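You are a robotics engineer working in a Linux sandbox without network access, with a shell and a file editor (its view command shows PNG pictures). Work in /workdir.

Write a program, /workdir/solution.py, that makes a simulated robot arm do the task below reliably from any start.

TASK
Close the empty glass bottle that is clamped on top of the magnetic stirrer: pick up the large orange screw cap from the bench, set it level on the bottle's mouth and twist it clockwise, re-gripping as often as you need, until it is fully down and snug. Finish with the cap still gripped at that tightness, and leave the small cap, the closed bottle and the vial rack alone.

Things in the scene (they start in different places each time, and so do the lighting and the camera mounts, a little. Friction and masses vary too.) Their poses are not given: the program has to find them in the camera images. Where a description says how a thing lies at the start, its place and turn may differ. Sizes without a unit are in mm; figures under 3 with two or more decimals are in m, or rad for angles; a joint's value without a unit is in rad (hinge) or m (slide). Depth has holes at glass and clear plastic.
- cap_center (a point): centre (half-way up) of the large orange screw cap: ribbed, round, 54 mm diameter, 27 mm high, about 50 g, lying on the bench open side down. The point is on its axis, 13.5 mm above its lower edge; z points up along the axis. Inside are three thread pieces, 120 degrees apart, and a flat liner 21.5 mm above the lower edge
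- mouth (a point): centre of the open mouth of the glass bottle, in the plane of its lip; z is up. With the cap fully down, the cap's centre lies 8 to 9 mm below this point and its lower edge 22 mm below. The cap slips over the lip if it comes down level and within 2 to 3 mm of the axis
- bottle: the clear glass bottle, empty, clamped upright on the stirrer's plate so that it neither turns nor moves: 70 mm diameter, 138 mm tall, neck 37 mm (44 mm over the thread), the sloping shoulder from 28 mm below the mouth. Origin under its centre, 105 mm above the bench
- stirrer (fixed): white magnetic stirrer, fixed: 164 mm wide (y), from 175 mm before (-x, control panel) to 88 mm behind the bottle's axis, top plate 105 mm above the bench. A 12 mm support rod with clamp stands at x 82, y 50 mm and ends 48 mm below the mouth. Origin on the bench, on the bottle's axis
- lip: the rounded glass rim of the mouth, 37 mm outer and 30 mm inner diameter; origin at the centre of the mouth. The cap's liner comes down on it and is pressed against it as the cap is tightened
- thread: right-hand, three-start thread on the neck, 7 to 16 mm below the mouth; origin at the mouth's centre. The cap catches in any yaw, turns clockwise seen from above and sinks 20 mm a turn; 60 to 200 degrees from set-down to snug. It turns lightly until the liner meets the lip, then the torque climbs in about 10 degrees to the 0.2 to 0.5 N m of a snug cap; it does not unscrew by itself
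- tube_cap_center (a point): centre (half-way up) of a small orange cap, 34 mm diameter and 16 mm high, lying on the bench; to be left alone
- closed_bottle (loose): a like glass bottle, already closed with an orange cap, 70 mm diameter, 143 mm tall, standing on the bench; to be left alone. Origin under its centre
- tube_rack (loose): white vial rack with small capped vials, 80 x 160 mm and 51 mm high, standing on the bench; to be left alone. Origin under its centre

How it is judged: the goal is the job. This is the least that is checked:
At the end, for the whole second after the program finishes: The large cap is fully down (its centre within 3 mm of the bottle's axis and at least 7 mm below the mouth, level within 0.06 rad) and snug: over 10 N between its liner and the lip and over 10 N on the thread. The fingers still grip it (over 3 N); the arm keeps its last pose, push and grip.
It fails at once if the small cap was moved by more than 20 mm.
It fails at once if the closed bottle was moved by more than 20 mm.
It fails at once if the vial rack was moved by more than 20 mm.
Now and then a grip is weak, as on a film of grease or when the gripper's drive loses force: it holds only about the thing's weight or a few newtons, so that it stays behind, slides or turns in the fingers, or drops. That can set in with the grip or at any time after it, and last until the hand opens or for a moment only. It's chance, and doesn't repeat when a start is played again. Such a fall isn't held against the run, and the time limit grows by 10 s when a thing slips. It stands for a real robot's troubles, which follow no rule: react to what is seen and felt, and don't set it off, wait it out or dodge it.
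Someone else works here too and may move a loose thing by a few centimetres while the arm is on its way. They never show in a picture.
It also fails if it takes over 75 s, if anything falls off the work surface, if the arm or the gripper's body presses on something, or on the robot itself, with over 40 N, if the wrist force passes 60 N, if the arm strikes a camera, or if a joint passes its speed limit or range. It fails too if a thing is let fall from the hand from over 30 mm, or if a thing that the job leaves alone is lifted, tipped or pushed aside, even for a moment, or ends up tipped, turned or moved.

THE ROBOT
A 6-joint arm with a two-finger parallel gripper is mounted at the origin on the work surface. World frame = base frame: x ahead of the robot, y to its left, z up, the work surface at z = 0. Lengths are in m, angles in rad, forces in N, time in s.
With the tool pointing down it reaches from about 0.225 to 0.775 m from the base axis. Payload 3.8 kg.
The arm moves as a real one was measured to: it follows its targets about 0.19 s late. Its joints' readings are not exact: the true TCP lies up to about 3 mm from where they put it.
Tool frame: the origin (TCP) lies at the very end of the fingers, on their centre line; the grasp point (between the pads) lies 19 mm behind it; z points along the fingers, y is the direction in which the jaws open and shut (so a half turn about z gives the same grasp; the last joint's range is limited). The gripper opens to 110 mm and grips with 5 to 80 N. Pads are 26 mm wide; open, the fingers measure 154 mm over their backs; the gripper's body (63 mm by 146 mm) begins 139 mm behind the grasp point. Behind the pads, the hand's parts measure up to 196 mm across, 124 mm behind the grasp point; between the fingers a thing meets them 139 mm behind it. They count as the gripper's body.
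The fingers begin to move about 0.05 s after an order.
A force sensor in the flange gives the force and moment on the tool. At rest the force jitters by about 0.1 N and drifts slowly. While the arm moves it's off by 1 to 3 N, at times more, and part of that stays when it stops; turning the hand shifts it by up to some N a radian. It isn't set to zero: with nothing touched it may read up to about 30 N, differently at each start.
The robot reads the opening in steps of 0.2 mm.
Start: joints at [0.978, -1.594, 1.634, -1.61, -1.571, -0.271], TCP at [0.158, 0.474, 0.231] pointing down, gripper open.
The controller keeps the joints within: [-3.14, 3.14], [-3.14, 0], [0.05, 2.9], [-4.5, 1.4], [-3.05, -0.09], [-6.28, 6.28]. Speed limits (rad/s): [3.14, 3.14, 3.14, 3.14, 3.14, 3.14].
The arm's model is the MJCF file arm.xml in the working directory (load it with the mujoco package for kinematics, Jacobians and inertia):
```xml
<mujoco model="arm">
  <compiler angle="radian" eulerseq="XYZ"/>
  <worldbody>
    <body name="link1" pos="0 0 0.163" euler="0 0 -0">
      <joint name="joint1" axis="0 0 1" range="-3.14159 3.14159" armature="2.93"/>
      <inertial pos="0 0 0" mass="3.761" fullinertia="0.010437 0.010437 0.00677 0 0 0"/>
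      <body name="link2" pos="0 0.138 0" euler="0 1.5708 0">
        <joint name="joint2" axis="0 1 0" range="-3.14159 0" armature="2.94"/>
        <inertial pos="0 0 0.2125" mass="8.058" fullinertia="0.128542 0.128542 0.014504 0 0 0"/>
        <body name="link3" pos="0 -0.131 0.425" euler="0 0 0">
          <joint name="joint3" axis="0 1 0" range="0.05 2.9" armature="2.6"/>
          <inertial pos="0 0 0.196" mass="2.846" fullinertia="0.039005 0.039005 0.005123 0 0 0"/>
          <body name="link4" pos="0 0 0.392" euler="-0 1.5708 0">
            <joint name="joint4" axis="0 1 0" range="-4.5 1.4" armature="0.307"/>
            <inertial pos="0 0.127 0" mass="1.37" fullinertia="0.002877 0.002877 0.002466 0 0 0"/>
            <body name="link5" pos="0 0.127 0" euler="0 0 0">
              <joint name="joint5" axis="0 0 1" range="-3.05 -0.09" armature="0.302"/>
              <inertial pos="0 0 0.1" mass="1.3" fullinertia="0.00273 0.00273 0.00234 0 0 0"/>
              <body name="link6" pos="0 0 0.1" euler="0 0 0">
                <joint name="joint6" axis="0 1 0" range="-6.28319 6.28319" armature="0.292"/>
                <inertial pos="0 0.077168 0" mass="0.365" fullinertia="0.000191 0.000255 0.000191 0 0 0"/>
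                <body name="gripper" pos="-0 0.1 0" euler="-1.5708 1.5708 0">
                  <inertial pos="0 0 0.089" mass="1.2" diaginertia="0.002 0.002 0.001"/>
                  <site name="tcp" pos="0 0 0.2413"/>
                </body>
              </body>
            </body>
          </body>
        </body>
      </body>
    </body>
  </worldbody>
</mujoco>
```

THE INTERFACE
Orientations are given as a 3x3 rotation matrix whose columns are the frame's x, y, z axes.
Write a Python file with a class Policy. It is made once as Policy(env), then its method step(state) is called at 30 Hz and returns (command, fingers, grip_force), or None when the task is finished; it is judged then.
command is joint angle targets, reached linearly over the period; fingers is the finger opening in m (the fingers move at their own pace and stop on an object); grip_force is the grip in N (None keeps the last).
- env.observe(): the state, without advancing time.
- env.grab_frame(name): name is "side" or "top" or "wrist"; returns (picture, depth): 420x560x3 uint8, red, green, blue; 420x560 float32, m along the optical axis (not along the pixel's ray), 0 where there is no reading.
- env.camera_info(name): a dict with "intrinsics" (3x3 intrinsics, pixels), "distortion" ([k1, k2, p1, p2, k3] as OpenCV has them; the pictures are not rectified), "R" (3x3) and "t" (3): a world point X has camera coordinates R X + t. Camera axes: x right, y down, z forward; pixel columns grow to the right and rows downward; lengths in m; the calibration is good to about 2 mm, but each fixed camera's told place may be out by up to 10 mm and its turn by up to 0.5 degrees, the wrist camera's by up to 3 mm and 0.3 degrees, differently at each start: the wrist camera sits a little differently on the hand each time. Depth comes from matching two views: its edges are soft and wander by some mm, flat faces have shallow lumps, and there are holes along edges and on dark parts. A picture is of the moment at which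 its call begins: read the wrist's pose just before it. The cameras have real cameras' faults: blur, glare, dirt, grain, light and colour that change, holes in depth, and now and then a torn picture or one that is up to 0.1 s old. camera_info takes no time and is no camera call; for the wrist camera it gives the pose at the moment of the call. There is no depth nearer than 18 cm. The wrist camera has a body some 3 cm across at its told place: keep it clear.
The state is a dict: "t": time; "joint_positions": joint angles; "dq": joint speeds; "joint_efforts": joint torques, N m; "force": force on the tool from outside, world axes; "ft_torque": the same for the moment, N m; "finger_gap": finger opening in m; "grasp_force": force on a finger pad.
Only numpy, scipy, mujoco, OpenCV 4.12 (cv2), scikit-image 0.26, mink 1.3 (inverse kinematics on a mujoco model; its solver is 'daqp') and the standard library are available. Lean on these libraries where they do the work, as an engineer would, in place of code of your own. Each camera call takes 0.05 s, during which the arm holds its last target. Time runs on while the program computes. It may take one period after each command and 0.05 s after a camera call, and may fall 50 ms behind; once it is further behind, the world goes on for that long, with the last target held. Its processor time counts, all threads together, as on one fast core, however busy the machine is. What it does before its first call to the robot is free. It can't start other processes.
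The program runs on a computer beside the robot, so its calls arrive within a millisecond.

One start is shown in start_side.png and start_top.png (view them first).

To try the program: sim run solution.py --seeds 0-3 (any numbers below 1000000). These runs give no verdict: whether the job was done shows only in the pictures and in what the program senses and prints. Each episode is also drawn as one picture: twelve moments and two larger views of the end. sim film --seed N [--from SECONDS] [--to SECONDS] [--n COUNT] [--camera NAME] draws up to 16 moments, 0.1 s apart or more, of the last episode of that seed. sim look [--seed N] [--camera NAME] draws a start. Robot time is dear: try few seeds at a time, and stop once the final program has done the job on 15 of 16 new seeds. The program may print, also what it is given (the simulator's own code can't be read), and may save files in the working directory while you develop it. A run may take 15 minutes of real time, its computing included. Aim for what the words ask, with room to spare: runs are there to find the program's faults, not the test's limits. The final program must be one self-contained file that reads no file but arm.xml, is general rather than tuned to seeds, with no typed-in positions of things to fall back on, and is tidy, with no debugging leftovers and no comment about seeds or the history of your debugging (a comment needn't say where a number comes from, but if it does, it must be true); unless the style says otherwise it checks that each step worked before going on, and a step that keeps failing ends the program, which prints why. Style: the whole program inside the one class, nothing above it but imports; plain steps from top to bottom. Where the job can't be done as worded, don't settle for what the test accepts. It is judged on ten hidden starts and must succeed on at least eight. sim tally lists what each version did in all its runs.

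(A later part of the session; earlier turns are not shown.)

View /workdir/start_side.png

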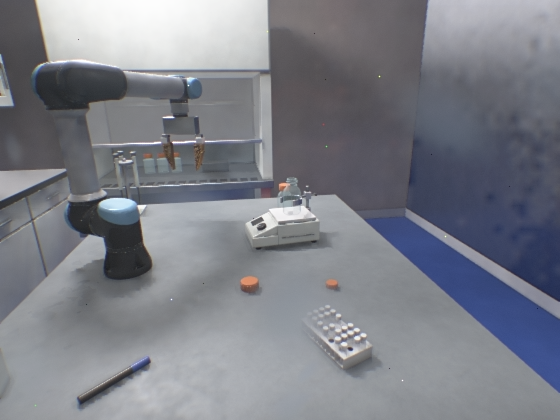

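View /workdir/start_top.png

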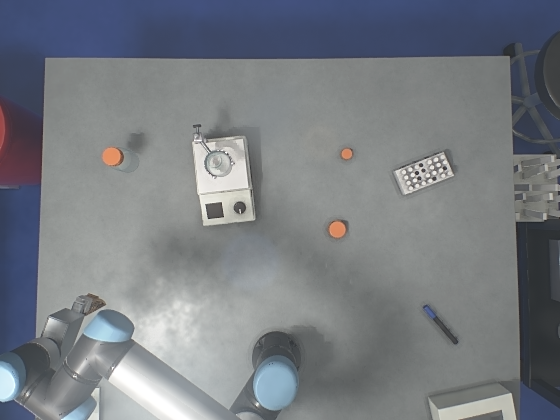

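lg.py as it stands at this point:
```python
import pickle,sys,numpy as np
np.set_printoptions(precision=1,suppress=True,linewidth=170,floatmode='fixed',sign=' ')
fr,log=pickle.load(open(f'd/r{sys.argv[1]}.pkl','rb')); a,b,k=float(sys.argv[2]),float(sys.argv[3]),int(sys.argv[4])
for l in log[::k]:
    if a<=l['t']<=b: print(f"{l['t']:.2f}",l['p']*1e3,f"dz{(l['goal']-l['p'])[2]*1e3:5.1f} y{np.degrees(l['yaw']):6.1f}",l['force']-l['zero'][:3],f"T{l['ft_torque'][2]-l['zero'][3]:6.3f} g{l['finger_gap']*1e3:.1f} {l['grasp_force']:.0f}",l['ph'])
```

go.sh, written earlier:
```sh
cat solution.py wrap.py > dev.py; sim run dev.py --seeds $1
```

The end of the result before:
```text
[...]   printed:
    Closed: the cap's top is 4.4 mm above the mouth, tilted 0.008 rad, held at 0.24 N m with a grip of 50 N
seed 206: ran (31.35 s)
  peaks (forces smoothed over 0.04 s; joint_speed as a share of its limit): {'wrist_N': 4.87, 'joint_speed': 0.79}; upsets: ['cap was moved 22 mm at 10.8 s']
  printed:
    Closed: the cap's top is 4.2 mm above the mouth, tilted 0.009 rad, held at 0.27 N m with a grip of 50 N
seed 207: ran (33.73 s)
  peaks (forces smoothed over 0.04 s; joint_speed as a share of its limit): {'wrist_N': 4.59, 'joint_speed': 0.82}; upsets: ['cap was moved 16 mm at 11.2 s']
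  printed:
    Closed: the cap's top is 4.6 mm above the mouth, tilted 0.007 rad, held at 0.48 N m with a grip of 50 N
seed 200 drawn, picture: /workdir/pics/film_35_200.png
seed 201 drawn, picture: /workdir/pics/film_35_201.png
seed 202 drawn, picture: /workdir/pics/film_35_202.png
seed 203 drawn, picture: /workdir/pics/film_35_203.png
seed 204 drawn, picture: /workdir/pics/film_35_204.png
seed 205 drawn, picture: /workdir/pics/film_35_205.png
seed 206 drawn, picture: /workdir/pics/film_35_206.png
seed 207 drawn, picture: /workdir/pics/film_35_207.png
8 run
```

```bash
cd /workdir; cat > inj3.py <<'E'

Base2 = Policy
class Policy(Base2):
    def job(s):
        yield from super().job()
        for _ in range(170):
            yield from s.comply(-0.12)
E
sed -i 's/names\[2:\]/names[-2:]/' wrap.py
cat solution.py wrap.py inj3.py > dev_inj.py; sim run dev_inj.py --seeds 200;  sim run dev_inj.py --seeds 203; python lg.py 23 30.3 42 2 | cut -c1-100;  python lg.py 24 29.5 42 3| cut -c1-100
```

```text
seed 200: ran (42.67 s)
  peaks (forces smoothed over 0.04 s; joint_speed as a share of its limit): {'wrist_N': 6.18, 'joint_speed': 0.82}
  printed:
    21.2 inhand (array([ -0.3,  -1.8, -20.9]), 'rel', array([ 1.7,  0.7, 35.4]), 'tilt 0.008 yaw -0')
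    25.0 inhand (array([ -0.2,  -1.9, -21. ]), 'rel', array([1.9, 0.4, 6.1]), 'tilt 0.011 yaw 0')
    34.3 inhand (array([ -0.3,  -1.9, -21. ]), 'rel', array([-1.6, -0.6, -1.1]), 'tilt 0.004 yaw -181')
    Closed: the cap's top is 4.4 mm above the mouth, tilted 0.004 rad, held at 0.29 N m with a grip of 50 N
    hold T min 0.277 mean 0.286 max 0.294 last 0.286
    log 23 camerr [-1.4  2.   1.9] F [0.6 0.1 2.9] T -0.004 j6 -0.013 grip 50 tcp-mouth [  0.1   0.1 -21.6]
seed 200 drawn, picture: /workdir/pics/film_36_200.png
1 run
seed 203: ran (39.73 s)
  peaks (forces smoothed over 0.04 s; joint_speed as a share of its limit): {'wrist_N': 5.75, 'joint_speed': 0.82}; upsets: ['cap was moved 23 mm at 11.6 s']
  printed:
    19.7 inhand (array([ -0.7,  -1.3, -21. ]), 'rel', array([ 1.1,  1. , 35.5]), 'tilt 0.007 yaw 0')
    23.7 inhand (array([ -0.8,  -1.3, -21. ]), 'rel', array([1.3, 0.3, 4.6]), 'tilt 0.005 yaw -0')
    31.4 inhand (array([ -0.9,  -1.2, -21. ]), 'rel', array([-0.8, -0.8, -1.3]), 'tilt 0.008 yaw -157')
    Closed: the cap's top is 4.2 mm above the mouth, tilted 0.008 rad, held at 0.21 N m with a grip of 50 N
    hold T min 0.193 mean 0.203 max 0.210 last 0.206
    log 24 camerr [-0.2  0.3  3.7] F [ 0.4 -0.4  3.7] T -0.014 j6 -0.016 grip 50 tcp-mouth [ -0.7   0.2 -21.8]
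seed 203 drawn, picture: /workdir/pics/film_37_203.png
1 run
30.32 [ 572.2  154.7  227.0] dz -0.2 y-203.1 [-0.2 -0.4  1.5] T 0.025 g49.4 50 twist_cap/comply
30.38 [ 572.3  154.8  227.0] dz -0.2 y-204.8 [ 0.2 -0.3  1.5] T 0.023 g49.4 50 twist_cap/comply
30.45 [ 572.3  154.7  227.1] dz -0.3 y-206.6 [-0.5 -0.7  2.3] T 0.025 g49.4 50 twist_cap/comply
30.52 [ 572.3  154.8  227.0] dz -0.2 y-208.3 [ 0.3 -0.5  2.1] T 0.022 g49.4 50 twist_cap/comply
30.58 [ 572.3  154.7  227.0] dz -0.2 y-210.0 [ 0.1 -0.6  1.7] T 0.026 g49.4 50 twist_cap/comply
30.65 [ 572.3  154.8  227.0] dz -0.2 y-211.7 [ 0.1 -0.7  2.5] T 0.031 g49.4 50 twist_cap/comply
30.72 [ 572.3  154.8  227.0] dz -0.3 y-213.4 [-0.0 -0.5  3.0] T 0.029 g49.4 50 twist_cap/comply
30.78 [ 572.3  154.8  227.0] dz -0.2 y-215.1 [-0.7  0.2  2.4] T 0.039 g49.4 50 twist_cap/comply
30.85 [ 572.3  154.8  227.0] dz -0.3 y-216.9 [ 0.2  0.1  2.5] T 0.023 g49.4 50 twist_cap/comply
30.92 [ 572.4  154.8  227.0] dz -0.3 y-218.6 [ 0.1  0.2  2.9] T 0.030 g49.4 50 twist_cap/comply
30.98 [ 572.4  154.8  227.0] dz -0.3 y-220.3 [-0.1 -0.6  3.1] T 0.025 g49.4 50 twist_cap/comply
31.05 [ 572.4  154.8  227.0] dz -0.3 y-222.0 [-0.1 -0.5  3.1] T 0.033 g49.4 50 twist_cap/comply
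31.12 [ 572.4  154.8  227.0] dz -0.3 y-223.7 [-0.8 -0.3  3.3] T 0.031 g49.4 50 twist_cap/comply
31.18 [ 572.4  154.8  227.0] dz -0.3 y-225.4 [-0.1  0.4  2.9] T 0.047 g49.4 50 twist_cap/comply
31.25 [ 572.4  154.8  226.9] dz -0.2 y-227.1 [ 0.1  0.0  3.2] T 0.043 g49.4 50 twist_cap/comply
31.32 [ 572.4  154.8  226.9] dz -0.3 y-228.8 [-0.0  0.6  2.8] T 0.056 g49.4 50 twist_cap/comply
31.38 [ 572.4  154.8  226.9] dz -0.2 y-230.5 [ 0.1  0.4  2.3] T 0.071 g49.4 50 twist_cap/comply
31.45 [ 572.4  154.8  226.9] dz -0.3 y-232.1 [-0.2  0.0  2.5] T 0.082 g49.4 50 twist_cap/comply
31.52 [ 572.4  154.8  226.9] dz -0.3 y-233.8 [ 0.3  0.0  2.2] T 0.100 g49.4 50 twist_cap/comply
31.58 [ 572.4  154.8  226.8] dz -0.3 y-235.3 [-0.2 -1.0  2.1] T 0.121 g49.4 50 twist_cap/comply
31.65 [ 572.4  154.8  226.8] dz -0.3 y-236.9 [-0.1 -0.9  2.6] T 0.161 g49.4 50 twist_cap/comply
31.72 [ 572.4  154.8  226.8] dz -0.2 y-238.3 [ 0.5 -0.9  3.0] T 0.178 g49.4 50 twist_cap/comply
31.78 [ 572.4  154.8  226.8] dz -0.2 y-239.7 [ 0.3 -0.7  1.8] T 0.210 g49.4 50 twist_cap/comply
31.85 [ 572.4  154.7  226.7] dz -0.2 y-241.0 [ 0.7 -0.3  1.7] T 0.213 g49.4 50 twist_cap/comply
31.92 [ 572.4  154.7  226.7] dz -0.2 y-242.2 [ 0.1 -1.0  2.0] T 0.216 g49.4 50 twist_cap/comply
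31.98 [ 572.4  154.7  226.7] dz -0.3 y-243.2 [ 0.2 -1.0  1.9] T 0.239 g49.4 50 twist_cap/comply
32.05 [ 572.4  154.7  226.6] dz -0.2 y-244.2 [ 0.1 -1.4  2.3] T 0.198 g49.4 50 twist_cap/comply
32.12 [ 572.4  154.7  226.6] dz -0.2 y-245.1 [ 0.4 -1.3  2.7] T 0.207 g49.4 50 twist_cap/comply
32.18 [ 572.4  154.7  226.6] dz -0.2 y-246.0 [-0.0 -1.4  2.5] T 0.282 g49.4 50 twist_cap/comply
32.25 [ 572.4  154.7  226.6] dz -0.3 y-246.8 [-0.3 -1.3  2.6] T 0.331 g49.4 50 twist_cap/comply
32.32 [ 572.4  154.7  226.6] dz -0.3 y-247.6 [ 0.3 -0.9  1.9] T 0.335 g49.4 50 twist_cap/comply
32.38 [ 572.4  154.7  226.6] dz -0.3 y-248.3 [-0.4 -1.2  2.1] T 0.361 g49.4 50 twist_cap/comply
32.45 [ 572.4  154.7  226.5] dz -0.2 y-248.9 [ 0.0 -0.5  2.2] T 0.332 g49.4 50 twist_cap/comply
32.52 [ 572.4  154.7  226.5] dz -0.2 y-249.4 [ 0.3 -0.1  2.4] T 0.316 g49.4 50 twist_cap/comply
32.58 [ 572.5  154.8  226.6] dz -0.3 y-249.7 [-0.1 -0.3  1.8] T 0.265 g49.4 50 twist_cap/comply
32.65 [ 572.5  154.8  226.5] dz -0.3 y-250.1 [ 0.5  0.4  2.0] T 0.278 g49.4 50 twist_cap/comply
32.72 [ 572.5  154.8  226.5] dz -0.3 y-250.4 [ 0.4  0.1  2.3] T 0.342 g49.4 50 twist_cap/comply
32.78 [ 572.5  154.8  226.5] dz -0.3 y-250.9 [ 0.5  0.3  1.9] T 0.331 g49.4 50 twist_cap/comply
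32.85 [ 572.5  154.8  226.5] dz -0.3 y-251.3 [ 0.9  0.2  1.9] T 0.344 g49.4 50 twist_cap/comply
32.92 [ 572.5  154.9  226.5] dz -0.3 y-251.8 [ 0.9  0.2  2.0] T 0.324 g49.4 50 twist_cap/comply
32.98 [ 572.6  154.9  226.4] dz -0.3 y-252.2 [ 1.0  0.4  2.5] T 0.347 g49.4 50 twist_cap/comply
33.05 [ 572.6  154.9  226.4] dz -0.3 y-252.6 [ 0.9  0.4  2.5] T 0.350 g49.4 50 twist_cap/comply
33.12 [ 572.6  154.9  226.4] dz -0.3 y-253.0 [ 0.8  0.1  2.8] T 0.310 g49.4 50 twist_cap/comply
33.18 [ 572.6  154.9  226.4] dz -0.3 y-253.3 [ 0.8  0.3  3.3] T 0.328 g49.4 50 twist_cap/comply
33.25 [ 572.6  154.9  226.4] dz -0.4 y-253.6 [ 0.7  0.4  2.7] T 0.346 g49.4 50 twist_cap/comply
33.32 [ 572.6  154.9  226.5] dz -0.4 y-253.9 [ 0.3  0.2  3.0] T 0.329 g49.4 50 twist_cap/comply
33.38 [ 572.6  154.9  226.4] dz -0.4 y-254.2 [ 0.7  0.4  3.2] T 0.359 g49.4 50 twist_cap/comply
33.45 [ 572.5  154.9  226.4] dz -0.3 y-254.5 [ 0.3  0.2  3.4] T 0.399 g49.4 50 twist_cap/comply
33.52 [ 572.6  154.9  226.4] dz -0.4 y-254.8 [ 0.2  0.1  3.4] T 0.354 g49.4 50 twist_cap/comply
33.58 [ 572.6  154.9  226.5] dz -0.4 y-255.1 [-0.0  0.4  3.3] T 0.361 g49.4 50 twist_cap/comply
33.65 [ 572.5  154.9  226.4] dz -0.4 y-255.3 [ 0.2  0.4  3.3] T 0.397 g49.4 50 twist_cap/comply
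33.72 [ 572.5  154.9  226.4] dz -0.4 y-255.5 [ 0.0  0.2  3.4] T 0.395 g49.4 50 twist_cap/comply
33.78 [ 572.5  154.9  226.4] dz -0.4 y-255.6 [ 0.2  0.3  3.5] T 0.423 g49.4 50 twist_cap/comply
33.85 [ 572.5  154.9  226.4] dz -0.3 y-255.8 [ 0.0  0.2  4.1] T 0.420 g49.4 50 confirm_closed/wait
33.92 [ 572.5  154.9  226.4] dz -0.4 y-255.9 [-0.2 -0.0  3.6] T 0.354 g49.4 50 confirm_closed/wait
33.98 [ 572.5  154.9  226.4] dz -0.4 y-256.0 [-0.1  0.1  3.4] T 0.334 g49.4 50 confirm_closed/wait
34.05 [ 572.5  154.9  226.4] dz -0.3 y-256.1 [ 0.0  0.5  3.7] T 0.317 g49.4 50 confirm_closed/wait
34.12 [ 572.5  154.9  226.4] dz -0.3 y-256.1 [ 0.1  0.2  3.8] T 0.303 g49.4 50 confirm_closed/wait
34.18 [ 572.5  154.9  226.4] dz -0.4 y-256.1 [-0.3  0.1  3.8] T 0.300 g49.4 50 confirm_closed/wait
34.25 [ 572.5  154.9  226.4] dz -0.3 y-256.1 [-0.3  0.5  3.3] T 0.289 g49.4 50 confirm_closed/wait
34.32 [ 572.5  154.9  226.4] dz -0.3 y-256.2 [-0.0  0.5  3.7] T 0.290 g49.4 50 job/confirm_closed
34.53 [ 572.5  154.9  226.4] dz -0.4 y-256.2 [-0.3  0.5  3.8] T 0.290 g49.4 50 job/job
34.60 [ 572.5  154.9  226.4] dz -0.3 y-256.2 [ 0.2  0.7  3.7] T 0.280 g49.4 50 job/job
34.67 [ 572.5  154.9  226.4] dz -0.4 y-256.2 [-0.1  0.6  3.6] T 0.286 g49.4 50 job/job
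34.73 [ 572.5  154.9  226.4] dz -0.4 y-256.2 [-0.8  0.5  4.1] T 0.284 g49.4 50 job/job
34.80 [ 572.5  154.9  226.4] dz -0.3 y-256.2 [-0.2  0.6  3.6] T 0.281 g49.4 50 job/job
34.87 [ 572.5  154.9  226.4] dz -0.3 y-256.2 [-0.1  0.5  3.5] T 0.283 g49.4 50 job/job
34.93 [ 572.5  154.9  226.4] dz -0.3 y-256.2 [-0.0  0.3  3.7] T 0.283 g49.4 50 job/job
35.00 [ 572.5  154.9  226.4] dz -0.4 y-256.2 [ 0.1  0.4  3.7] T 0.288 g49.4 50 job/job
35.07 [ 572.5  154.9  226.4] dz -0.4 y-256.2 [-0.4  0.5  3.7] T 0.283 g49.4 50 job/job
35.13 [ 572.5  154.9  226.4] dz -0.4 y-256.2 [-0.1  0.6  3.9] T 0.284 g49.4 50 job/job
35.20 [ 572.5  154.9  226.4] dz -0.3 y-256.2 [ 0.0  0.1  3.5] T 0.284 g49.4 50 job/job
35.27 [ 572.5  154.9  226.4] dz -0.3 y-256.2 [ 0.0  0.2  3.8] T 0.277 g49.4 50 job/job
35.33 [ 572.5  154.9  226.4] dz -0.4 y-256.2 [-0.1  0.4  3.8] T 0.279 g49.4 50 job/job
35.40 [ 572.5  154.9  226.4] dz -0.3 y-256.2 [-0.3  0.3  3.6] T 0.287 g49.4 50 job/job
35.47 [ 572.5  154.9  226.4] dz -0.3 y-256.2 [ 0.2  0.4  3.7] T 0.287 g49.4 50 job/job
35.53 [ 572.5  154.9  226.4] dz -0.3 y-256.2 [ 0.1  0.0  4.0] T 0.288 g49.4 50 job/job
35.60 [ 572.5  154.9  226.4] dz -0.3 y-256.2 [-0.2  0.2  3.9] T 0.285 g49.4 50 job/job
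35.67 [ 572.5  154.9  226.4] dz -0.3 y-256.2 [-0.3  0.6  3.5] T 0.288 g49.4 50 job/job
35.73 [ 572.5  154.9  226.4] dz -0.3 y-256.2 [ 0.0  0.4  3.3] T 0.283 g49.4 50 job/comply
35.80 [ 572.5  154.9  226.4] dz -0.3 y-256.1 [ 0.0  0.1  3.5] T 0.254 g49.4 50 job/comply
35.87 [ 572.5  154.9  226.4] dz -0.3 y-255.9 [-0.1  0.8  3.8] T 0.151 g49.4 50 job/comply
35.93 [ 572.5  154.9  226.4] dz -0.4 y-255.6 [ 0.1  0.6  3.5] T 0.010 g49.4 50 job/comply
36.00 [ 572.5  154.9  226.4] dz -0.3 y-255.3 [ 0.1  1.0  4.0] T-0.074 g49.4 50 job/comply
36.07 [ 572.5  154.9  226.4] dz -0.3 y-254.9 [-0.1  0.4  3.6] T-0.078 g49.4 50 job/comply
36.13 [ 572.5  154.9  226.4] dz -0.4 y-254.4 [-0.4  0.2  3.6] T-0.121 g49.4 50 job/comply
36.20 [ 572.5  154.8  226.4] dz -0.3 y-254.0 [ 0.1  0.2  3.9] T-0.141 g49.4 50 job/comply
36.27 [ 572.5  154.8  226.4] dz -0.3 y-253.5 [-0.0  0.3  3.6] T-0.173 g49.4 50 job/comply
36.33 [ 572.5  154.8  226.4] dz -0.3 y-253.1 [-0.6  0.1  3.6] T-0.174 g49.4 50 job/comply
36.40 [ 572.4  154.8  226.4] dz -0.3 y-252.6 [-0.8 -0.0  3.6] T-0.239 g49.4 50 job/comply
36.47 [ 572.4  154.8  226.4] dz -0.3 y-252.2 [-0.9 -0.1  3.8] T-0.133 g49.4 50 job/comply
36.53 [ 572.4  154.8  226.4] dz -0.3 y-251.7 [-1.0 -0.2  3.9] T-0.175 g49.4 50 job/comply
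36.60 [ 572.4  154.8  226.4] dz -0.3 y-251.3 [-1.2  0.2  4.1] T-0.177 g49.4 50 job/comply
36.67 [ 572.4  154.8  226.4] dz -0.3 y-250.8 [-0.6  0.1  3.8] T-0.119 g49.4 50 job/comply
36.73 [ 572.4  154.9  226.4] dz -0.3 y-250.3 [-0.6  0.4  3.8] T-0.132 g49.4 50 job/comply
36.80 [ 572.4  154.9  226.4] dz -0.3 y-249.9 [-0.5  0.3  3.4] T-0.065 g49.4 50 job/comply
36.87 [ 572.4  154.9  226.4] dz -0.3 y-249.4 [-0.8  0.4  3.6] T-0.105 g49.4 50 job/comply
36.93 [ 572.4  154.9  226.4] dz -0.3 y-249.0 [-0.7  0.3  3.5] T-0.076 g49.4 50 job/comply
37.00 [ 572.4  154.9  226.5] dz -0.4 y-248.5 [-0.9  1.0  4.0] T-0.091 g49.4 50 job/comply
37.07 [ 572.4  154.9  226.5] dz -0.3 y-248.0 [-0.8  0.9  3.8] T-0.041 g49.4 50 job/comply
37.13 [ 572.4  155.0  226.5] dz -0.3 y-247.6 [-0.5  1.3  4.0] T-0.031 g49.4 50 job/comply
37.20 [ 572.4  155.0  226.5] dz -0.3 y-247.1 [-0.5  1.2  4.6] T-0.071 g49.4 50 job/comply
37.27 [ 572.4  155.0  226.5] dz -0.3 y-246.7 [-0.5  1.4  4.3] T-0.081 g49.4 50 job/comply
37.33 [ 572.5  155.0  226.5] dz -0.4 y-246.2 [-0.6  1.4  4.1] T-0.092 g49.4 50 job/comply
37.40 [ 572.4  155.1  226.5] dz -0.3 y-245.7 [-0.2  1.6  4.6] T-0.069 g49.4 50 job/comply
37.47 [ 572.4  155.1  226.6] dz -0.3 y-245.3 [-0.2  1.9  4.5] T-0.068 g49.4 50 job/comply
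37.53 [ 572.4  155.1  226.5] dz -0.3 y-244.8 [-0.5  1.4  4.7] T-0.084 g49.4 50 job/comply
37.60 [ 572.4  155.1  226.5] dz -0.3 y-244.4 [-0.8  1.2  5.0] T-0.070 g49.4 50 job/comply
37.67 [ 572.4  155.1  226.6] dz -0.3 y-243.9 [-0.8  1.3  4.5] T-0.097 g49.4 50 job/comply
37.73 [ 572.4  155.1  226.5] dz -0.3 y-243.5 [-0.6  1.3  4.5] T-0.072 g49.4 50 job/comply
37.80 [ 572.4  155.1  226.6] dz -0.3 y-243.0 [-0.1  1.6  4.3] T-0.097 g49.4 50 job/comply
37.87 [ 572.4  155.1  226.6] dz -0.3 y-242.5 [-0.7  1.6  4.3] T-0.095 g49.4 50 job/comply
37.93 [ 572.4  155.1  226.6] dz -0.3 y-242.1 [-0.4  1.0  4.5] T-0.103 g49.4 50 job/comply
38.00 [ 572.4  155.1  226.6] dz -0.3 y-241.6 [-0.6  1.1  4.3] T-0.097 g49.4 50 job/comply
38.07 [ 572.4  155.1  226.6] dz -0.3 y-241.2 [-0.7  0.9  4.3] T-0.085 g49.4 50 job/comply
38.13 [ 572.4  155.1  226.7] dz -0.3 y-240.7 [-0.8  1.2  4.0] T-0.088 g49.4 50 job/comply
38.20 [ 572.3  155.1  226.6] dz -0.3 y-240.2 [-0.7  0.8  4.0] T-0.084 g49.4 50 job/comply
38.27 [ 572.3  155.1  226.6] dz -0.3 y-239.8 [-0.4  1.1  4.4] T-0.071 g49.4 50 job/comply
38.33 [ 572.4  155.1  226.7] dz -0.3 y-239.3 [-0.4  1.0  3.8] T-0.048 g49.4 50 job/comply
38.40 [ 572.4  155.1  226.7] dz -0.3 y-238.9 [-0.3  1.3  3.6] T-0.037 g49.4 50 job/comply
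38.47 [ 572.4  155.1  226.7] dz -0.3 y-238.4 [-0.3  1.1  3.3] T-0.049 g49.4 50 job/comply
38.53 [ 572.4  155.1  226.7] dz -0.3 y-238.0 [-0.7  1.2  3.7] T-0.036 g49.4 50 job/comply
38.60 [ 572.4  155.1  226.7] dz -0.4 y-237.5 [-0.3  0.9  3.5] T-0.032 g49.4 50 job/comply
38.67 [ 572.4  155.0  226.7] dz -0.3 y-237.0 [-0.5  0.8  4.0] T-0.038 g49.4 50 job/comply
38.73 [ 572.5  155.0  226.7] dz -0.3 y-236.6 [ 0.0  0.3  3.8] T-0.032 g49.4 50 job/comply
38.80 [ 572.5  155.0  226.7] dz -0.3 y-236.1 [ 0.0  0.4  4.1] T-0.029 g49.4 50 job/comply
38.87 [ 572.4  155.0  226.7] dz -0.3 y-235.7 [ 0.0  0.3  4.1] T-0.031 g49.4 50 job/comply
38.93 [ 572.4  155.0  226.8] dz -0.4 y-235.2 [ 0.1  0.3  3.7] T-0.027 g49.4 50 job/comply
39.00 [ 572.4  155.0  226.8] dz -0.3 y-234.7 [-0.2  0.0  4.2] T-0.021 g49.4 50 job/comply
39.07 [ 572.4  155.0  226.8] dz -0.3 y-234.3 [-0.6 -0.4  4.2] T-0.020 g49.4 50 job/comply
39.13 [ 572.4  154.9  226.8] dz -0.4 y-233.8 [-0.2  0.1  4.1] T-0.013 g49.4 50 job/comply
39.20 [ 572.4  154.9  226.7] dz -0.3 y-233.4 [-0.3 -0.1  3.8] T-0.017 g49.4 50 job/comply
39.27 [ 572.5  154.9  226.9] dz -0.4 y-232.9 [-0.1  0.1  3.6] T-0.015 g49.4 50 job/comply
39.33 [ 572.4  154.9  226.8] dz -0.3 y-232.5 [-0.1  0.1  3.5] T-0.016 g49.4 50 job/comply
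39.40 [ 572.4  154.9  226.8] dz -0.3 y-232.0 [-0.2 -0.3  3.7] T-0.013 g49.4 50 job/comply
39.47 [ 572.5  154.9  226.8] dz -0.4 y-231.5 [-0.3 -0.0  3.8] T-0.011 g49.4 50 job/comply
39.53 [ 572.4  154.9  226.8] dz -0.4 y-231.1 [-0.1 -0.1  3.9] T-0.011 g49.4 50 job/comply
39.60 [ 572.4  154.9  226.8] dz -0.4 y-230.6 [-0.2 -0.1  4.0] T-0.004 g49.4 50 job/comply
39.67 [ 572.4  154.9  226.9] dz -0.4 y-230.2 [-0.2  0.2  4.0] T-0.000 g49.4 50 job/comply
39.73 [ 572.4  154.9  226.8] dz -0.3 y-229.7 [ 0.0  0.2  4.0] T 0.004 g49.4 50 job/comply
39.80 [ 572.4  154.9  226.8] dz -0.3 y-229.3 [-0.4  0.1  3.8] T 0.005 g49.4 50 job/comply
39.87 [ 572.4  154.9  226.8] dz -0.3 y-228.8 [ 0.2 -0.0  3.8] T-0.006 g49.4 50 job/comply
39.93 [ 572.5  154.9  226.9] dz -0.4 y-228.3 [ 0.2 -0.3  3.9] T-0.003 g49.4 50 job/comply
40.00 [ 572.4  154.9  226.8] dz -0.3 y-227.9 [-0.0 -0.1  3.7] T 0.000 g49.4 50 job/comply
40.07 [ 572.4  154.9  226.8] dz -0.3 y-227.4 [-0.2 -0.2  3.4] T-0.001 g49.4 50 job/comply
40.13 [ 572.4  154.9  226.9] dz -0.3 y-227.0 [-0.0  0.0  4.3] T 0.001 g49.4 50 job/comply
40.20 [ 572.4  154.9  226.9] dz -0.4 y-226.5 [-0.2 -0.4  3.8] T 0.005 g49.4 50 job/comply
40.27 [ 572.4  154.9  226.9] dz -0.3 y-226.0 [-0.0 -0.2  4.3] T-0.000 g49.4 50 job/comply
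40.33 [ 572.4  154.9  226.9] dz -0.3 y-225.6 [-0.3 -0.4  3.8] T 0.002 g49.4 50 job/comply
40.40 [ 572.4  154.9  226.9] dz -0.3 y-225.1 [-0.3 -0.1  4.2] T-0.004 g49.4 50 job/comply
40.47 [ 572.4  154.9  226.9] dz -0.3 y-224.7 [-0.1 -0.1  4.0] T 0.002 g49.4 50 job/comply
40.53 [ 572.4  154.9  226.9] dz -0.3 y-224.2 [ 0.1 -0.3  3.4] T 0.005 g49.4 50 job/comply
40.60 [ 572.4  154.9  226.9] dz -0.3 y-223.7 [-0.1 -0.2  4.0] T 0.001 g49.4 50 job/comply
40.67 [ 572.4  154.9  226.9] dz -0.3 y-223.3 [ 0.0 -0.6  4.1] T 0.004 g49.4 50 job/comply
40.73 [ 572.4  154.9  226.9] dz -0.3 y-222.8 [-0.1 -0.1  3.6] T-0.000 g49.4 50 job/comply
40.80 [ 572.4  154.9  226.9] dz -0.3 y-222.4 [ 0.2  0.2  3.7] T 0.000 g49.4 50 job/comply
40.87 [ 572.4  154.9  226.9] dz -0.3 y-221.9 [ 0.4  0.6  3.4] T 0.008 g49.4 50 job/comply
40.93 [ 572.4  154.9  226.9] dz -0.3 y-221.5 [ 0.4  0.2  3.6] T 0.006 g49.4 50 job/comply
41.00 [ 572.4  154.9  226.9] dz -0.3 y-221.0 [ 0.7 -0.1  4.1] T 0.000 g49.4 50 job/comply
41.07 [ 572.4  154.9  226.9] dz -0.3 y-220.5 [ 0.3 -0.2  3.4] T 0.007 g49.4 50 job/comply
41.13 [ 572.4  154.9  226.9] dz -0.3 y-220.1 [ 0.2 -0.2  3.3] T-0.002 g49.4 50 job/comply
41.20 [ 572.4  154.9  226.9] dz -0.3 y-219.6 [ 0.5 -0.1  3.3] T-0.001 g49.4 50 job/comply
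41.27 [ 572.4  154.9  226.9] dz -0.3 y-219.2 [ 0.4  0.4  3.1] T 0.004 g49.4 50 job/comply
41.33 [ 572.4  154.9  226.9] dz -0.3 y-218.7 [ 0.3 -0.1  3.5] T 0.001 g49.4 50 job/comply
29.55 [ 582.7  110.4  226.5] dz -0.3 y-219.4 [ 0.8 -1.2  1.8] T 0.177 g51.2 50 twist_cap/comply
29.65 [ 582.7  110.5  226.5] dz -0.3 y-221.3 [ 0.8 -1.3  2.1] T 0.191 g51.2 50 twist_cap/comply
29.75 [ 582.7  110.4  226.5] dz -0.3 y-222.9 [ 0.8 -1.1  1.8] T 0.199 g51.2 50 twist_cap/comply
29.85 [ 582.7  110.4  226.5] dz -0.3 y-224.5 [ 1.1 -1.5  2.1] T 0.281 g51.2 50 twist_cap/comply
29.95 [ 582.8  110.4  226.4] dz -0.3 y-225.9 [ 1.4 -1.4  1.4] T 0.345 g51.2 50 twist_cap/comply
30.05 [ 582.9  110.4  226.4] dz -0.3 y-227.1 [ 1.6 -1.4  1.4] T 0.310 g51.2 50 twist_cap/comply
30.15 [ 582.9  110.4  226.3] dz -0.4 y-228.0 [ 2.3 -1.2  1.5] T 0.341 g51.2 50 twist_cap/comply
30.25 [ 582.9  110.5  226.3] dz -0.3 y-228.8 [ 1.8 -0.9  1.8] T 0.322 g51.2 50 twist_cap/comply
30.35 [ 582.9  110.5  226.3] dz -0.4 y-229.5 [ 1.1 -0.9  2.2] T 0.261 g51.2 50 twist_cap/comply
30.45 [ 582.9  110.5  226.3] dz -0.4 y-230.1 [ 0.6 -0.1  2.6] T 0.227 g51.2 50 twist_cap/comply
30.55 [ 582.9  110.6  226.3] dz -0.4 y-230.9 [ 0.2 -0.2  3.2] T 0.292 g51.2 50 twist_cap/comply
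30.65 [ 582.9  110.6  226.3] dz -0.4 y-231.7 [-0.0  0.4  3.5] T 0.277 g51.2 50 twist_cap/comply
30.75 [ 582.9  110.6  226.2] dz -0.4 y-232.6 [ 0.4  0.1  3.6] T 0.347 g51.2 50 twist_cap/comply
30.85 [ 582.9  110.6  226.2] dz -0.3 y-233.5 [-0.3  0.4  3.4] T 0.459 g51.2 50 twist_cap/comply
30.95 [ 582.9  110.7  226.2] dz -0.3 y-234.2 [-0.6  0.1  3.3] T 0.236 g51.2 50 confirm_closed/wait
31.05 [ 582.9  110.7  226.2] dz -0.3 y-234.6 [-0.8  0.5  3.6] T 0.248 g51.2 50 confirm_closed/wait
31.15 [ 582.8  110.7  226.2] dz -0.3 y-234.7 [-0.3  0.6  3.8] T 0.231 g51.2 50 confirm_closed/wait
31.25 [ 582.9  110.7  226.2] dz -0.3 y-234.8 [-0.8  0.6  3.5] T 0.215 g51.2 50 confirm_closed/wait
31.35 [ 582.9  110.7  226.2] dz -0.3 y-234.8 [-0.6  0.2  3.5] T 0.206 g51.2 50 confirm_closed/wait
31.60 [ 582.8  110.7  226.2] dz -0.3 y-234.8 [-0.6  0.4  3.2] T 0.202 g51.2 50 job/job
31.70 [ 582.9  110.7  226.2] dz -0.3 y-234.8 [-1.0  0.4  3.2] T 0.206 g51.2 50 job/job
31.80 [ 582.8  110.7  226.2] dz -0.3 y-234.8 [-0.3  0.5  3.6] T 0.205 g51.2 50 job/job
31.90 [ 582.8  110.7  226.2] dz -0.3 y-234.8 [-0.9  0.4  3.6] T 0.201 g51.2 50 job/job
32.00 [ 582.8  110.7  226.2] dz -0.3 y-234.8 [-0.9  0.4  3.4] T 0.204 g51.2 50 job/job
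32.10 [ 582.8  110.7  226.2] dz -0.3 y-234.8 [-0.5  0.4  3.6] T 0.203 g51.2 50 job/job
32.20 [ 582.9  110.7  226.2] dz -0.3 y-234.8 [-0.7  0.5  3.4] T 0.207 g51.2 50 job/job
32.30 [ 582.8  110.7  226.2] dz -0.3 y-234.8 [-0.6  0.5  3.4] T 0.202 g51.2 50 job/job
32.40 [ 582.9  110.7  226.3] dz -0.4 y-234.8 [-0.5  0.5  3.3] T 0.207 g51.2 50 job/job
32.50 [ 582.9  110.7  226.2] dz -0.3 y-234.8 [-0.7  0.7  3.6] T 0.208 g51.2 50 job/job
32.60 [ 582.9  110.7  226.2] dz -0.3 y-234.8 [-0.6  0.5  3.6] T 0.204 g51.2 50 job/job
32.70 [ 582.9  110.6  226.2] dz -0.3 y-234.8 [-0.6  0.2  3.3] T 0.209 g51.2 50 job/job
32.80 [ 582.8  110.7  226.2] dz -0.3 y-234.8 [-0.6  0.5  3.4] T 0.211 g51.2 50 job/comply
32.90 [ 582.9  110.7  226.2] dz -0.3 y-234.7 [-0.5  0.5  3.4] T 0.078 g51.2 50 job/comply
33.00 [ 582.8  110.7  226.2] dz -0.3 y-234.3 [-0.8 -0.2  4.3] T 0.006 g51.2 50 job/comply
33.10 [ 582.8  110.6  226.2] dz -0.4 y-233.7 [-0.6  0.3  3.5] T-0.016 g51.2 50 job/comply
33.20 [ 582.8  110.7  226.2] dz -0.3 y-233.1 [-0.7 -0.0  3.7] T-0.076 g51.2 50 job/comply
33.30 [ 582.8  110.6  226.3] dz -0.4 y-232.4 [-1.1 -0.2  4.1] T-0.053 g51.2 50 job/comply
33.40 [ 582.8  110.6  226.3] dz -0.4 y-231.7 [-0.8 -0.2  4.1] T-0.220 g51.2 50 job/comply
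33.50 [ 582.8  110.6  226.3] dz -0.4 y-231.1 [-0.7 -0.3  3.8] T-0.186 g51.2 50 job/comply
33.60 [ 582.8  110.6  226.3] dz -0.3 y-230.4 [-1.0 -0.4  3.8] T-0.151 g51.2 50 job/comply
33.70 [ 582.8  110.7  226.3] dz -0.3 y-229.7 [-1.2  0.2  3.7] T-0.107 g51.2 50 job/comply
33.80 [ 582.7  110.7  226.3] dz -0.3 y-229.0 [-1.6 -0.1  3.6] T-0.088 g51.2 50 job/comply
33.90 [ 582.7  110.7  226.3] dz -0.3 y-228.3 [-2.0  0.7  3.7] T-0.100 g51.2 50 job/comply
34.00 [ 582.6  110.8  226.3] dz -0.3 y-227.6 [-1.4  0.8  4.2] T-0.105 g51.2 50 job/comply
34.10 [ 582.6  110.8  226.3] dz -0.3 y-226.9 [-1.9  0.6  4.1] T-0.075 g51.2 50 job/comply
34.20 [ 582.6  110.8  226.3] dz -0.3 y-226.2 [-2.2  0.6  4.4] T-0.005 g51.2 50 job/comply
34.30 [ 582.5  110.8  226.4] dz -0.3 y-225.5 [-1.9  0.8  4.1] T-0.054 g51.2 50 job/comply
34.40 [ 582.5  110.8  226.4] dz -0.3 y-224.9 [-1.6  1.3  4.1] T-0.054 g51.2 50 job/comply
34.50 [ 582.5  110.8  226.4] dz -0.3 y-224.2 [-1.1  1.4  4.3] T-0.011 g51.2 50 job/comply
34.60 [ 582.5  110.8  226.4] dz -0.3 y-223.5 [-1.0  1.5  4.4] T-0.059 g51.2 50 job/comply
34.70 [ 582.5  110.7  226.4] dz -0.4 y-222.8 [-1.1  1.4  4.5] T-0.066 g51.2 50 job/comply
34.80 [ 582.5  110.7  226.4] dz -0.3 y-222.1 [-1.0  0.8  4.3] T-0.076 g51.2 50 job/comply
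34.90 [ 582.5  110.8  226.5] dz -0.3 y-221.4 [-1.2  1.0  4.2] T-0.084 g51.2 50 job/comply
35.00 [ 582.5  110.7  226.5] dz -0.3 y-220.7 [-0.8  0.8  3.9] T-0.088 g51.2 50 job/comply
35.10 [ 582.5  110.7  226.5] dz -0.4 y-220.0 [-1.2  1.1  4.1] T-0.095 g51.2 50 job/comply
35.20 [ 582.4  110.7  226.5] dz -0.3 y-219.4 [-1.4  0.8  4.4] T-0.092 g51.2 50 job/comply
35.30 [ 582.4  110.7  226.5] dz -0.3 y-218.7 [-1.6  1.0  4.2] T-0.091 g51.2 50 job/comply
35.40 [ 582.4  110.7  226.5] dz -0.3 y-218.0 [-1.7  0.9  4.7] T-0.083 g51.2 50 job/comply
35.50 [ 582.4  110.7  226.5] dz -0.3 y-217.3 [-1.9  0.8  3.6] T-0.075 g51.2 50 job/comply
35.60 [ 582.4  110.6  226.6] dz -0.3 y-216.6 [-1.6  0.9  3.7] T-0.053 g51.2 50 job/comply
35.70 [ 582.4  110.6  226.6] dz -0.3 y-215.9 [-1.7  0.4  3.9] T-0.046 g51.2 50 job/comply
35.80 [ 582.4  110.6  226.6] dz -0.3 y-215.2 [-0.8 -0.1  3.7] T-0.042 g51.2 50 job/comply
35.90 [ 582.4  110.5  226.6] dz -0.3 y-214.6 [-0.8  0.4  3.4] T-0.034 g51.2 50 job/comply
36.00 [ 582.4  110.5  226.6] dz -0.3 y-213.9 [-0.7 -0.4  3.7] T-0.036 g51.2 50 job/comply
36.10 [ 582.4  110.5  226.6] dz -0.4 y-213.2 [-0.7 -0.6  4.1] T-0.038 g51.2 50 job/comply
36.20 [ 582.4  110.4  226.6] dz -0.3 y-212.5 [-0.4 -0.7  3.8] T-0.037 g51.2 50 job/comply
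36.30 [ 582.4  110.4  226.6] dz -0.3 y-211.8 [-0.3 -0.6  3.9] T-0.038 g51.2 50 job/comply
36.40 [ 582.4  110.3  226.6] dz -0.4 y-211.1 [-0.4 -0.5  4.0] T-0.034 g51.2 50 job/comply
36.50 [ 582.4  110.4  226.7] dz -0.4 y-210.4 [-0.1 -0.2  3.4] T-0.034 g51.2 50 job/comply
36.60 [ 582.4  110.4  226.6] dz -0.3 y-209.7 [ 0.7 -0.1  3.6] T-0.038 g51.2 50 job/comply
36.70 [ 582.4  110.4  226.7] dz -0.4 y-209.1 [-0.2 -0.4  3.6] T-0.030 g51.2 50 job/comply
36.80 [ 582.4  110.3  226.7] dz -0.3 y-208.4 [ 0.0 -0.4  3.6] T-0.028 g51.2 50 job/comply
36.90 [ 582.4  110.3  226.7] dz -0.3 y-207.7 [-0.2 -0.4  3.7] T-0.034 g51.2 50 job/comply
37.00 [ 582.4  110.3  226.7] dz -0.4 y-207.0 [ 0.4 -0.5  3.7] T-0.025 g51.2 50 job/comply
37.10 [ 582.4  110.3  226.7] dz -0.3 y-206.3 [ 0.2 -0.5  3.6] T-0.012 g51.2 50 job/comply
37.20 [ 582.4  110.3  226.7] dz -0.3 y-205.6 [ 0.3 -0.6  3.6] T-0.017 g51.2 50 job/comply
37.30 [ 582.4  110.3  226.7] dz -0.4 y-204.9 [-0.2 -0.2  3.8] T-0.019 g51.2 50 job/comply
37.40 [ 582.4  110.3  226.7] dz -0.4 y-204.2 [ 0.3 -0.5  3.6] T-0.021 g51.2 50 job/comply
37.50 [ 582.4  110.3  226.7] dz -0.3 y-203.6 [ 0.4 -0.6  3.9] T-0.013 g51.2 50 job/comply
37.60 [ 582.4  110.3  226.7] dz -0.3 y-202.9 [ 0.0 -0.5  3.7] T-0.018 g51.2 50 job/comply
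37.70 [ 582.4  110.3  226.7] dz -0.4 y-202.2 [-0.1 -0.4  3.9] T-0.010 g51.2 50 job/comply
37.80 [ 582.4  110.3  226.7] dz -0.4 y-201.5 [ 0.2 -0.0  3.4] T-0.014 g51.2 50 job/comply
37.90 [ 582.4  110.3  226.7] dz -0.3 y-200.8 [ 0.4 -0.3  3.6] T-0.018 g51.2 50 job/comply
38.00 [ 582.4  110.3  226.7] dz -0.3 y-200.1 [-0.1 -0.2  3.8] T-0.007 g51.2 50 job/comply
38.10 [ 582.4  110.3  226.7] dz -0.3 y-199.4 [ 0.2 -0.0  4.1] T-0.014 g51.2 50 job/comply
38.20 [ 582.4  110.3  226.7] dz -0.4 y-198.7 [ 0.3 -0.2  3.4] T-0.014 g51.2 50 job/comply
38.30 [ 582.4  110.2  226.7] dz -0.4 y-198.1 [ 0.6 -0.5  3.2] T-0.014 g51.2 50 job/comply
38.40 [ 582.4  110.2  226.7] dz -0.4 y-197.4 [ 0.5 -0.5  3.1] T-0.007 g51.2 50 job/comply
```

```bash
cd /workdir; sim run solution.py --seeds 208-215; sim tally
```

```text
seed 208: ran (29.98 s)
  peaks (forces smoothed over 0.04 s; joint_speed as a share of its limit): {'wrist_N': 4.95, 'joint_speed': 0.82}
  printed:
    Closed: the cap's top is 4.5 mm above the mouth, tilted 0.007 rad, held at 0.39 N m with a grip of 50 N
seed 209: ran (31.83 s)
  peaks (forces smoothed over 0.04 s; joint_speed as a share of its limit): {'wrist_N': 5.97, 'joint_speed': 0.81}
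  printed:
    Closed: the cap's top is 4.1 mm above the mouth, tilted 0.007 rad, held at 0.28 N m with a grip of 50 N
seed 210: ran (44.92 s)
  peaks (forces smoothed over 0.04 s; joint_speed as a share of its limit): {'wrist_N': 5.64, 'joint_speed': 0.82}; upsets: ['cap was moved 23 mm at 11.6 s']
  printed:
    Fetching the cap again: the grip gave way during the lift
    Closed: the cap's top is 4.0 mm above the mouth, tilted 0.010 rad, held at 0.17 N m with a grip of 50 N
seed 211: ran (35.33 s)
  peaks (forces smoothed over 0.04 s; joint_speed as a share of its limit): {'wrist_N': 5.2, 'joint_speed': 0.82}; upsets: ['cap was moved 22 mm at 11.5 s']
  printed:
    Closed: the cap's top is 4.5 mm above the mouth, tilted 0.006 rad, held at 0.38 N m with a grip of 50 N
seed 212: ran (30.25 s)
  peaks (forces smoothed over 0.04 s; joint_speed as a share of its limit): {'wrist_N': 5.5, 'joint_speed': 0.82}
  printed:
    Closed: the cap's top is 4.7 mm above the mouth, tilted 0.005 rad, held at 0.18 N m with a grip of 50 N
seed 213: ran (34.67 s)
  peaks (forces smoothed over 0.04 s; joint_speed as a share of its limit): {'wrist_N': 5.56, 'joint_speed': 0.82}
  printed:
    Closed: the cap's top is 4.2 mm above the mouth, tilted 0.009 rad, held at 0.23 N m with a grip of 50 N
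seed 214: ran (38.4 s)
  peaks (forces smoothed over 0.04 s; joint_speed as a share of its limit): {'wrist_N': 5.05, 'joint_speed': 0.8}; upsets: ['cap was moved 24 mm at 18.1 s']
  printed:
    Closed: the cap's top is 4.5 mm above the mouth, tilted 0.006 rad, held at 0.29 N m with a grip of 50 N
seed 215: ran (33.95 s)
  peaks (forces smoothed over 0.04 s; joint_speed as a share of its limit): {'wrist_N': 5.32, 'joint_speed': 0.82}; upsets: ['cap was moved 25 mm at 10.7 s']
  printed:
    Closed: the cap's top is 4.5 mm above the mouth, tilted 0.012 rad, held at 0.36 N m with a grip of 50 N
seed 208 drawn, picture: /workdir/pics/film_45_208.png
seed 209 drawn, picture: /workdir/pics/film_45_209.png
seed 210 drawn, picture: /workdir/pics/film_45_210.png
seed 211 drawn, picture: /workdir/pics/film_45_211.png
seed 212 drawn, picture: /workdir/pics/film_45_212.png
seed 213 drawn, picture: /workdir/pics/film_45_213.png
seed 214 drawn, picture: /workdir/pics/film_45_214.png
seed 215 drawn, picture: /workdir/pics/film_45_215.png
8 run
versions 1-3: 5 runs
version 4, dev.py: 3 runs, on seeds 1-3; peak wrist force 6 N, highest fall 0 mm, largest shift of a thing to be left alone 0 mm
version 5, dev.py: 6 runs, on seeds 4-9; peak wrist force 9 N, highest fall 0 mm, largest shift of a thing to be left alone 0 mm
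version 6, dev.py: 6 runs, on seeds 9-14; peak wrist force 6 N, highest fall 0 mm, largest shift of a thing to be left alone 0 mm
version 7, dev_inj.py: 1 runs, on seeds 20; peak wrist force 2 N, highest fall 175 mm, largest shift of a thing to be left alone 0 mm
version 8, dev_inj.py: 1 runs, on seeds 21; peak wrist force 6 N, highest fall 140 mm, largest shift of a thing to be left alone 0 mm
version 9, dev_inj.py: 1 runs, on seeds 22; peak wrist force 2 N, highest fall 25 mm, largest shift of a thing to be left alone 0 mm
version 10, dev_inj.py: 1 runs, on seeds 23; peak wrist force 6 N, highest fall 0 mm, largest shift of a thing to be left alone 0 mm
version 11, dev_inj.py: 1 runs, on seeds 22; peak wrist force 32 N, highest fall 25 mm, largest shift of a thing to be left alone 0 mm
version 12, dev_inj.py: 1 runs, on seeds 23; peak wrist force 5 N, highest fall 0 mm, largest shift of a thing to be left alone 0 mm
version 13, dev_inj.py: 1 runs, on seeds 22; peak wrist force 24 N, highest fall 25 mm, largest shift of a thing to be left alone 0 mm
version 14, solution.py as it stands: 16 runs, on seeds 200-215; peak wrist force 7 N, highest fall 0 mm, largest shift of a thing to be left alone 0 mm
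version 15, dev_inj.py: 2 runs, on seeds 200,203; peak wrist force 6 N, highest fall 0 mm, largest shift of a thing to be left alone 0 mm
```

View /workdir/pics/film_45_210.png

```bash
cd /workdir; mkdir -p scratch; mv probe*.py v[0-9].py t[0-9].py b.py off.py lg.py fr.py wrap.py inj*.py dev*.py go.sh m*.png d scratch/; rm -rf __pycache__; ls; sed -n 300,350p solution.py; grep -n -i "seed\|debug\|open(" solution.py
```

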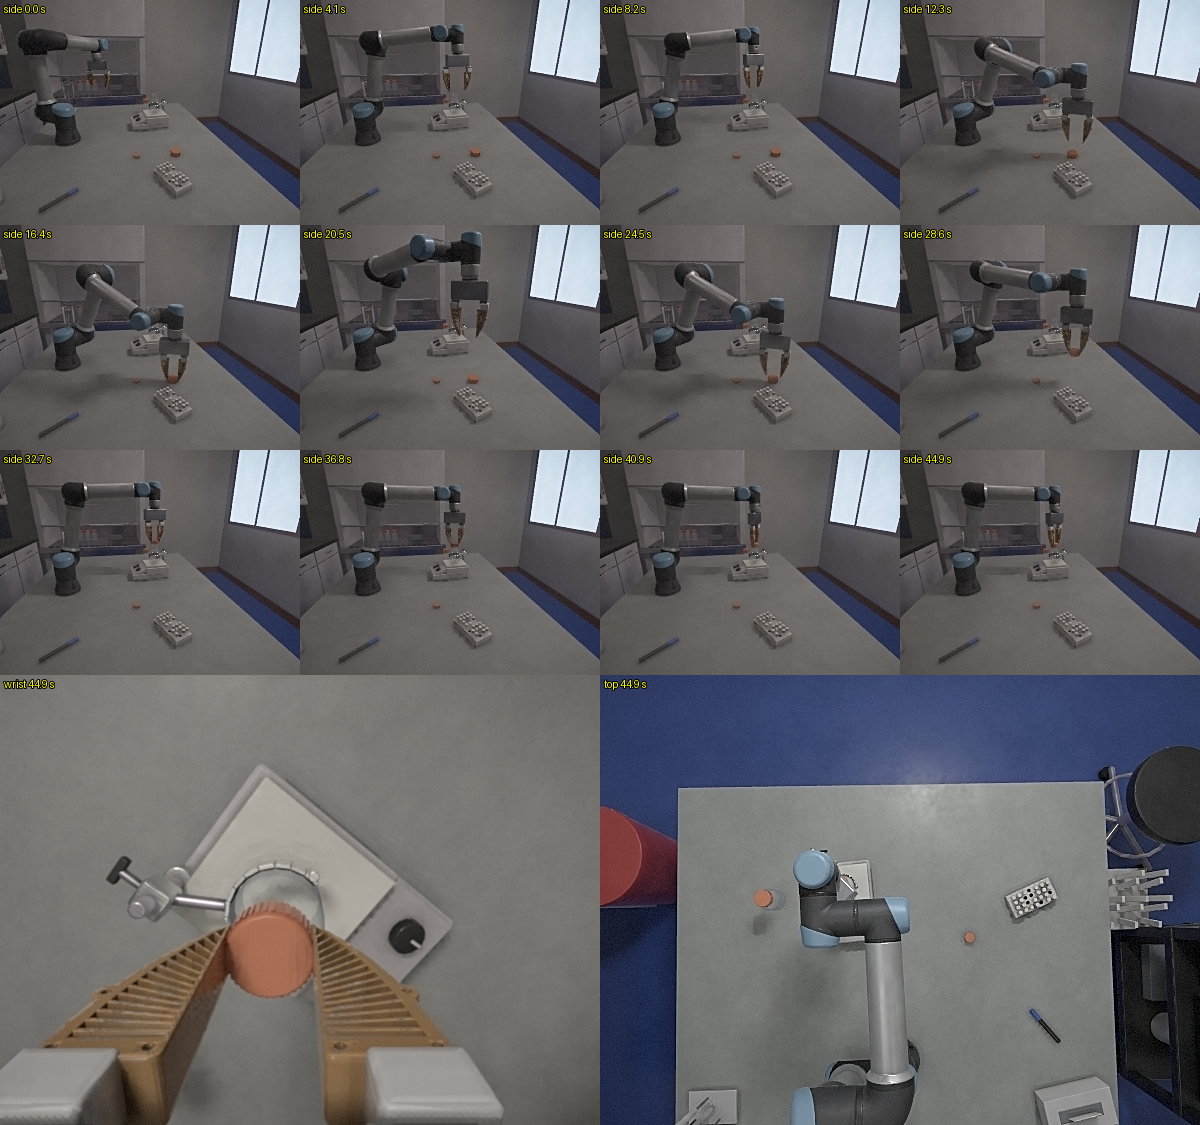

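```text
arm.xml
pics
scratch
solution.py
start_side.png
start_top.png
            if np.linalg.norm(self.force()) > 30:
                return "the cap binds"
            if self.torque() > self.SNUG:
                return None
            yield from self.comply(np.clip(1.2 * (self.SNUG - self.torque()), 0.04, 0.45))
        return "the grip is weak"

    def confirm_closed(self):
        """Checks that the cap is down and level, and that the fingers still hold it firmly."""
        yield from self.wait(0.5)
        face = self.cap_in_hand()
        top, tilt = (self.cap_top(), 0.0) if face is None else face[2:]
        if top > self.SHUT_Z + 0.004 or tilt > 0.07:
            while self.goal_yaw < self.start_yaw and not self.hand_empty():
                yield from self.comply(-0.6)
            return "the cap was tight before it was down, and was turned back"
        yield
        if not self.grip_firm():
            return "the grip gave way"
        print(f"Closed: the cap's top is {1000 * (top - self.MOUTH_Z):.1f} mm above the mouth, tilted {tilt:.3f} rad, "
              f"held at {self.torque():.2f} N m with a grip of {self.state['grasp_force']:.0f} N")
        return None

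    def regrip(self):
        """Lets go of the cap on the neck, winds the hand back and grips it again."""
        self.aim(self.tcp, self.yaw)
        for _ in range(self.TRIES):
            yield from self.release()
            yield from self.move(self.mouth, max(self.goal[2], self.SHUT_Z - self.GRIP_DEPTH), self.start_yaw)
            cap = self.cap_on_neck()
            if cap is None:
                continue
            yield from self.tare()
            grip_z = cap[2] - self.GRIP_DEPTH
            if self.goal[2] < grip_z:
                yield from self.move(z=grip_z, settle=0.3)
            elif (yield from self.lower(grip_z, speed=0.025, force=6.0)):
                continue
            if not (yield from self.grip()):
                return
        raise RuntimeError("could not grip the cap on the bottle again")

    # ---- Seeing ----

    def look(self, name):
        """Takes a picture, with each pixel's ray and world point (NaN without depth)."""
        info = self.env.camera_info(name)
        picture, depth = self.env.grab_frame(name)
        if name not in self.pixel_rays:
            pixels = np.dstack(np.indices(depth.shape)[::-1]).astype(np.float32)
            flat = cv2.undistortPoints(pixels.reshape(-1, 1, 2), info["intrinsics"], info["distortion"])
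```

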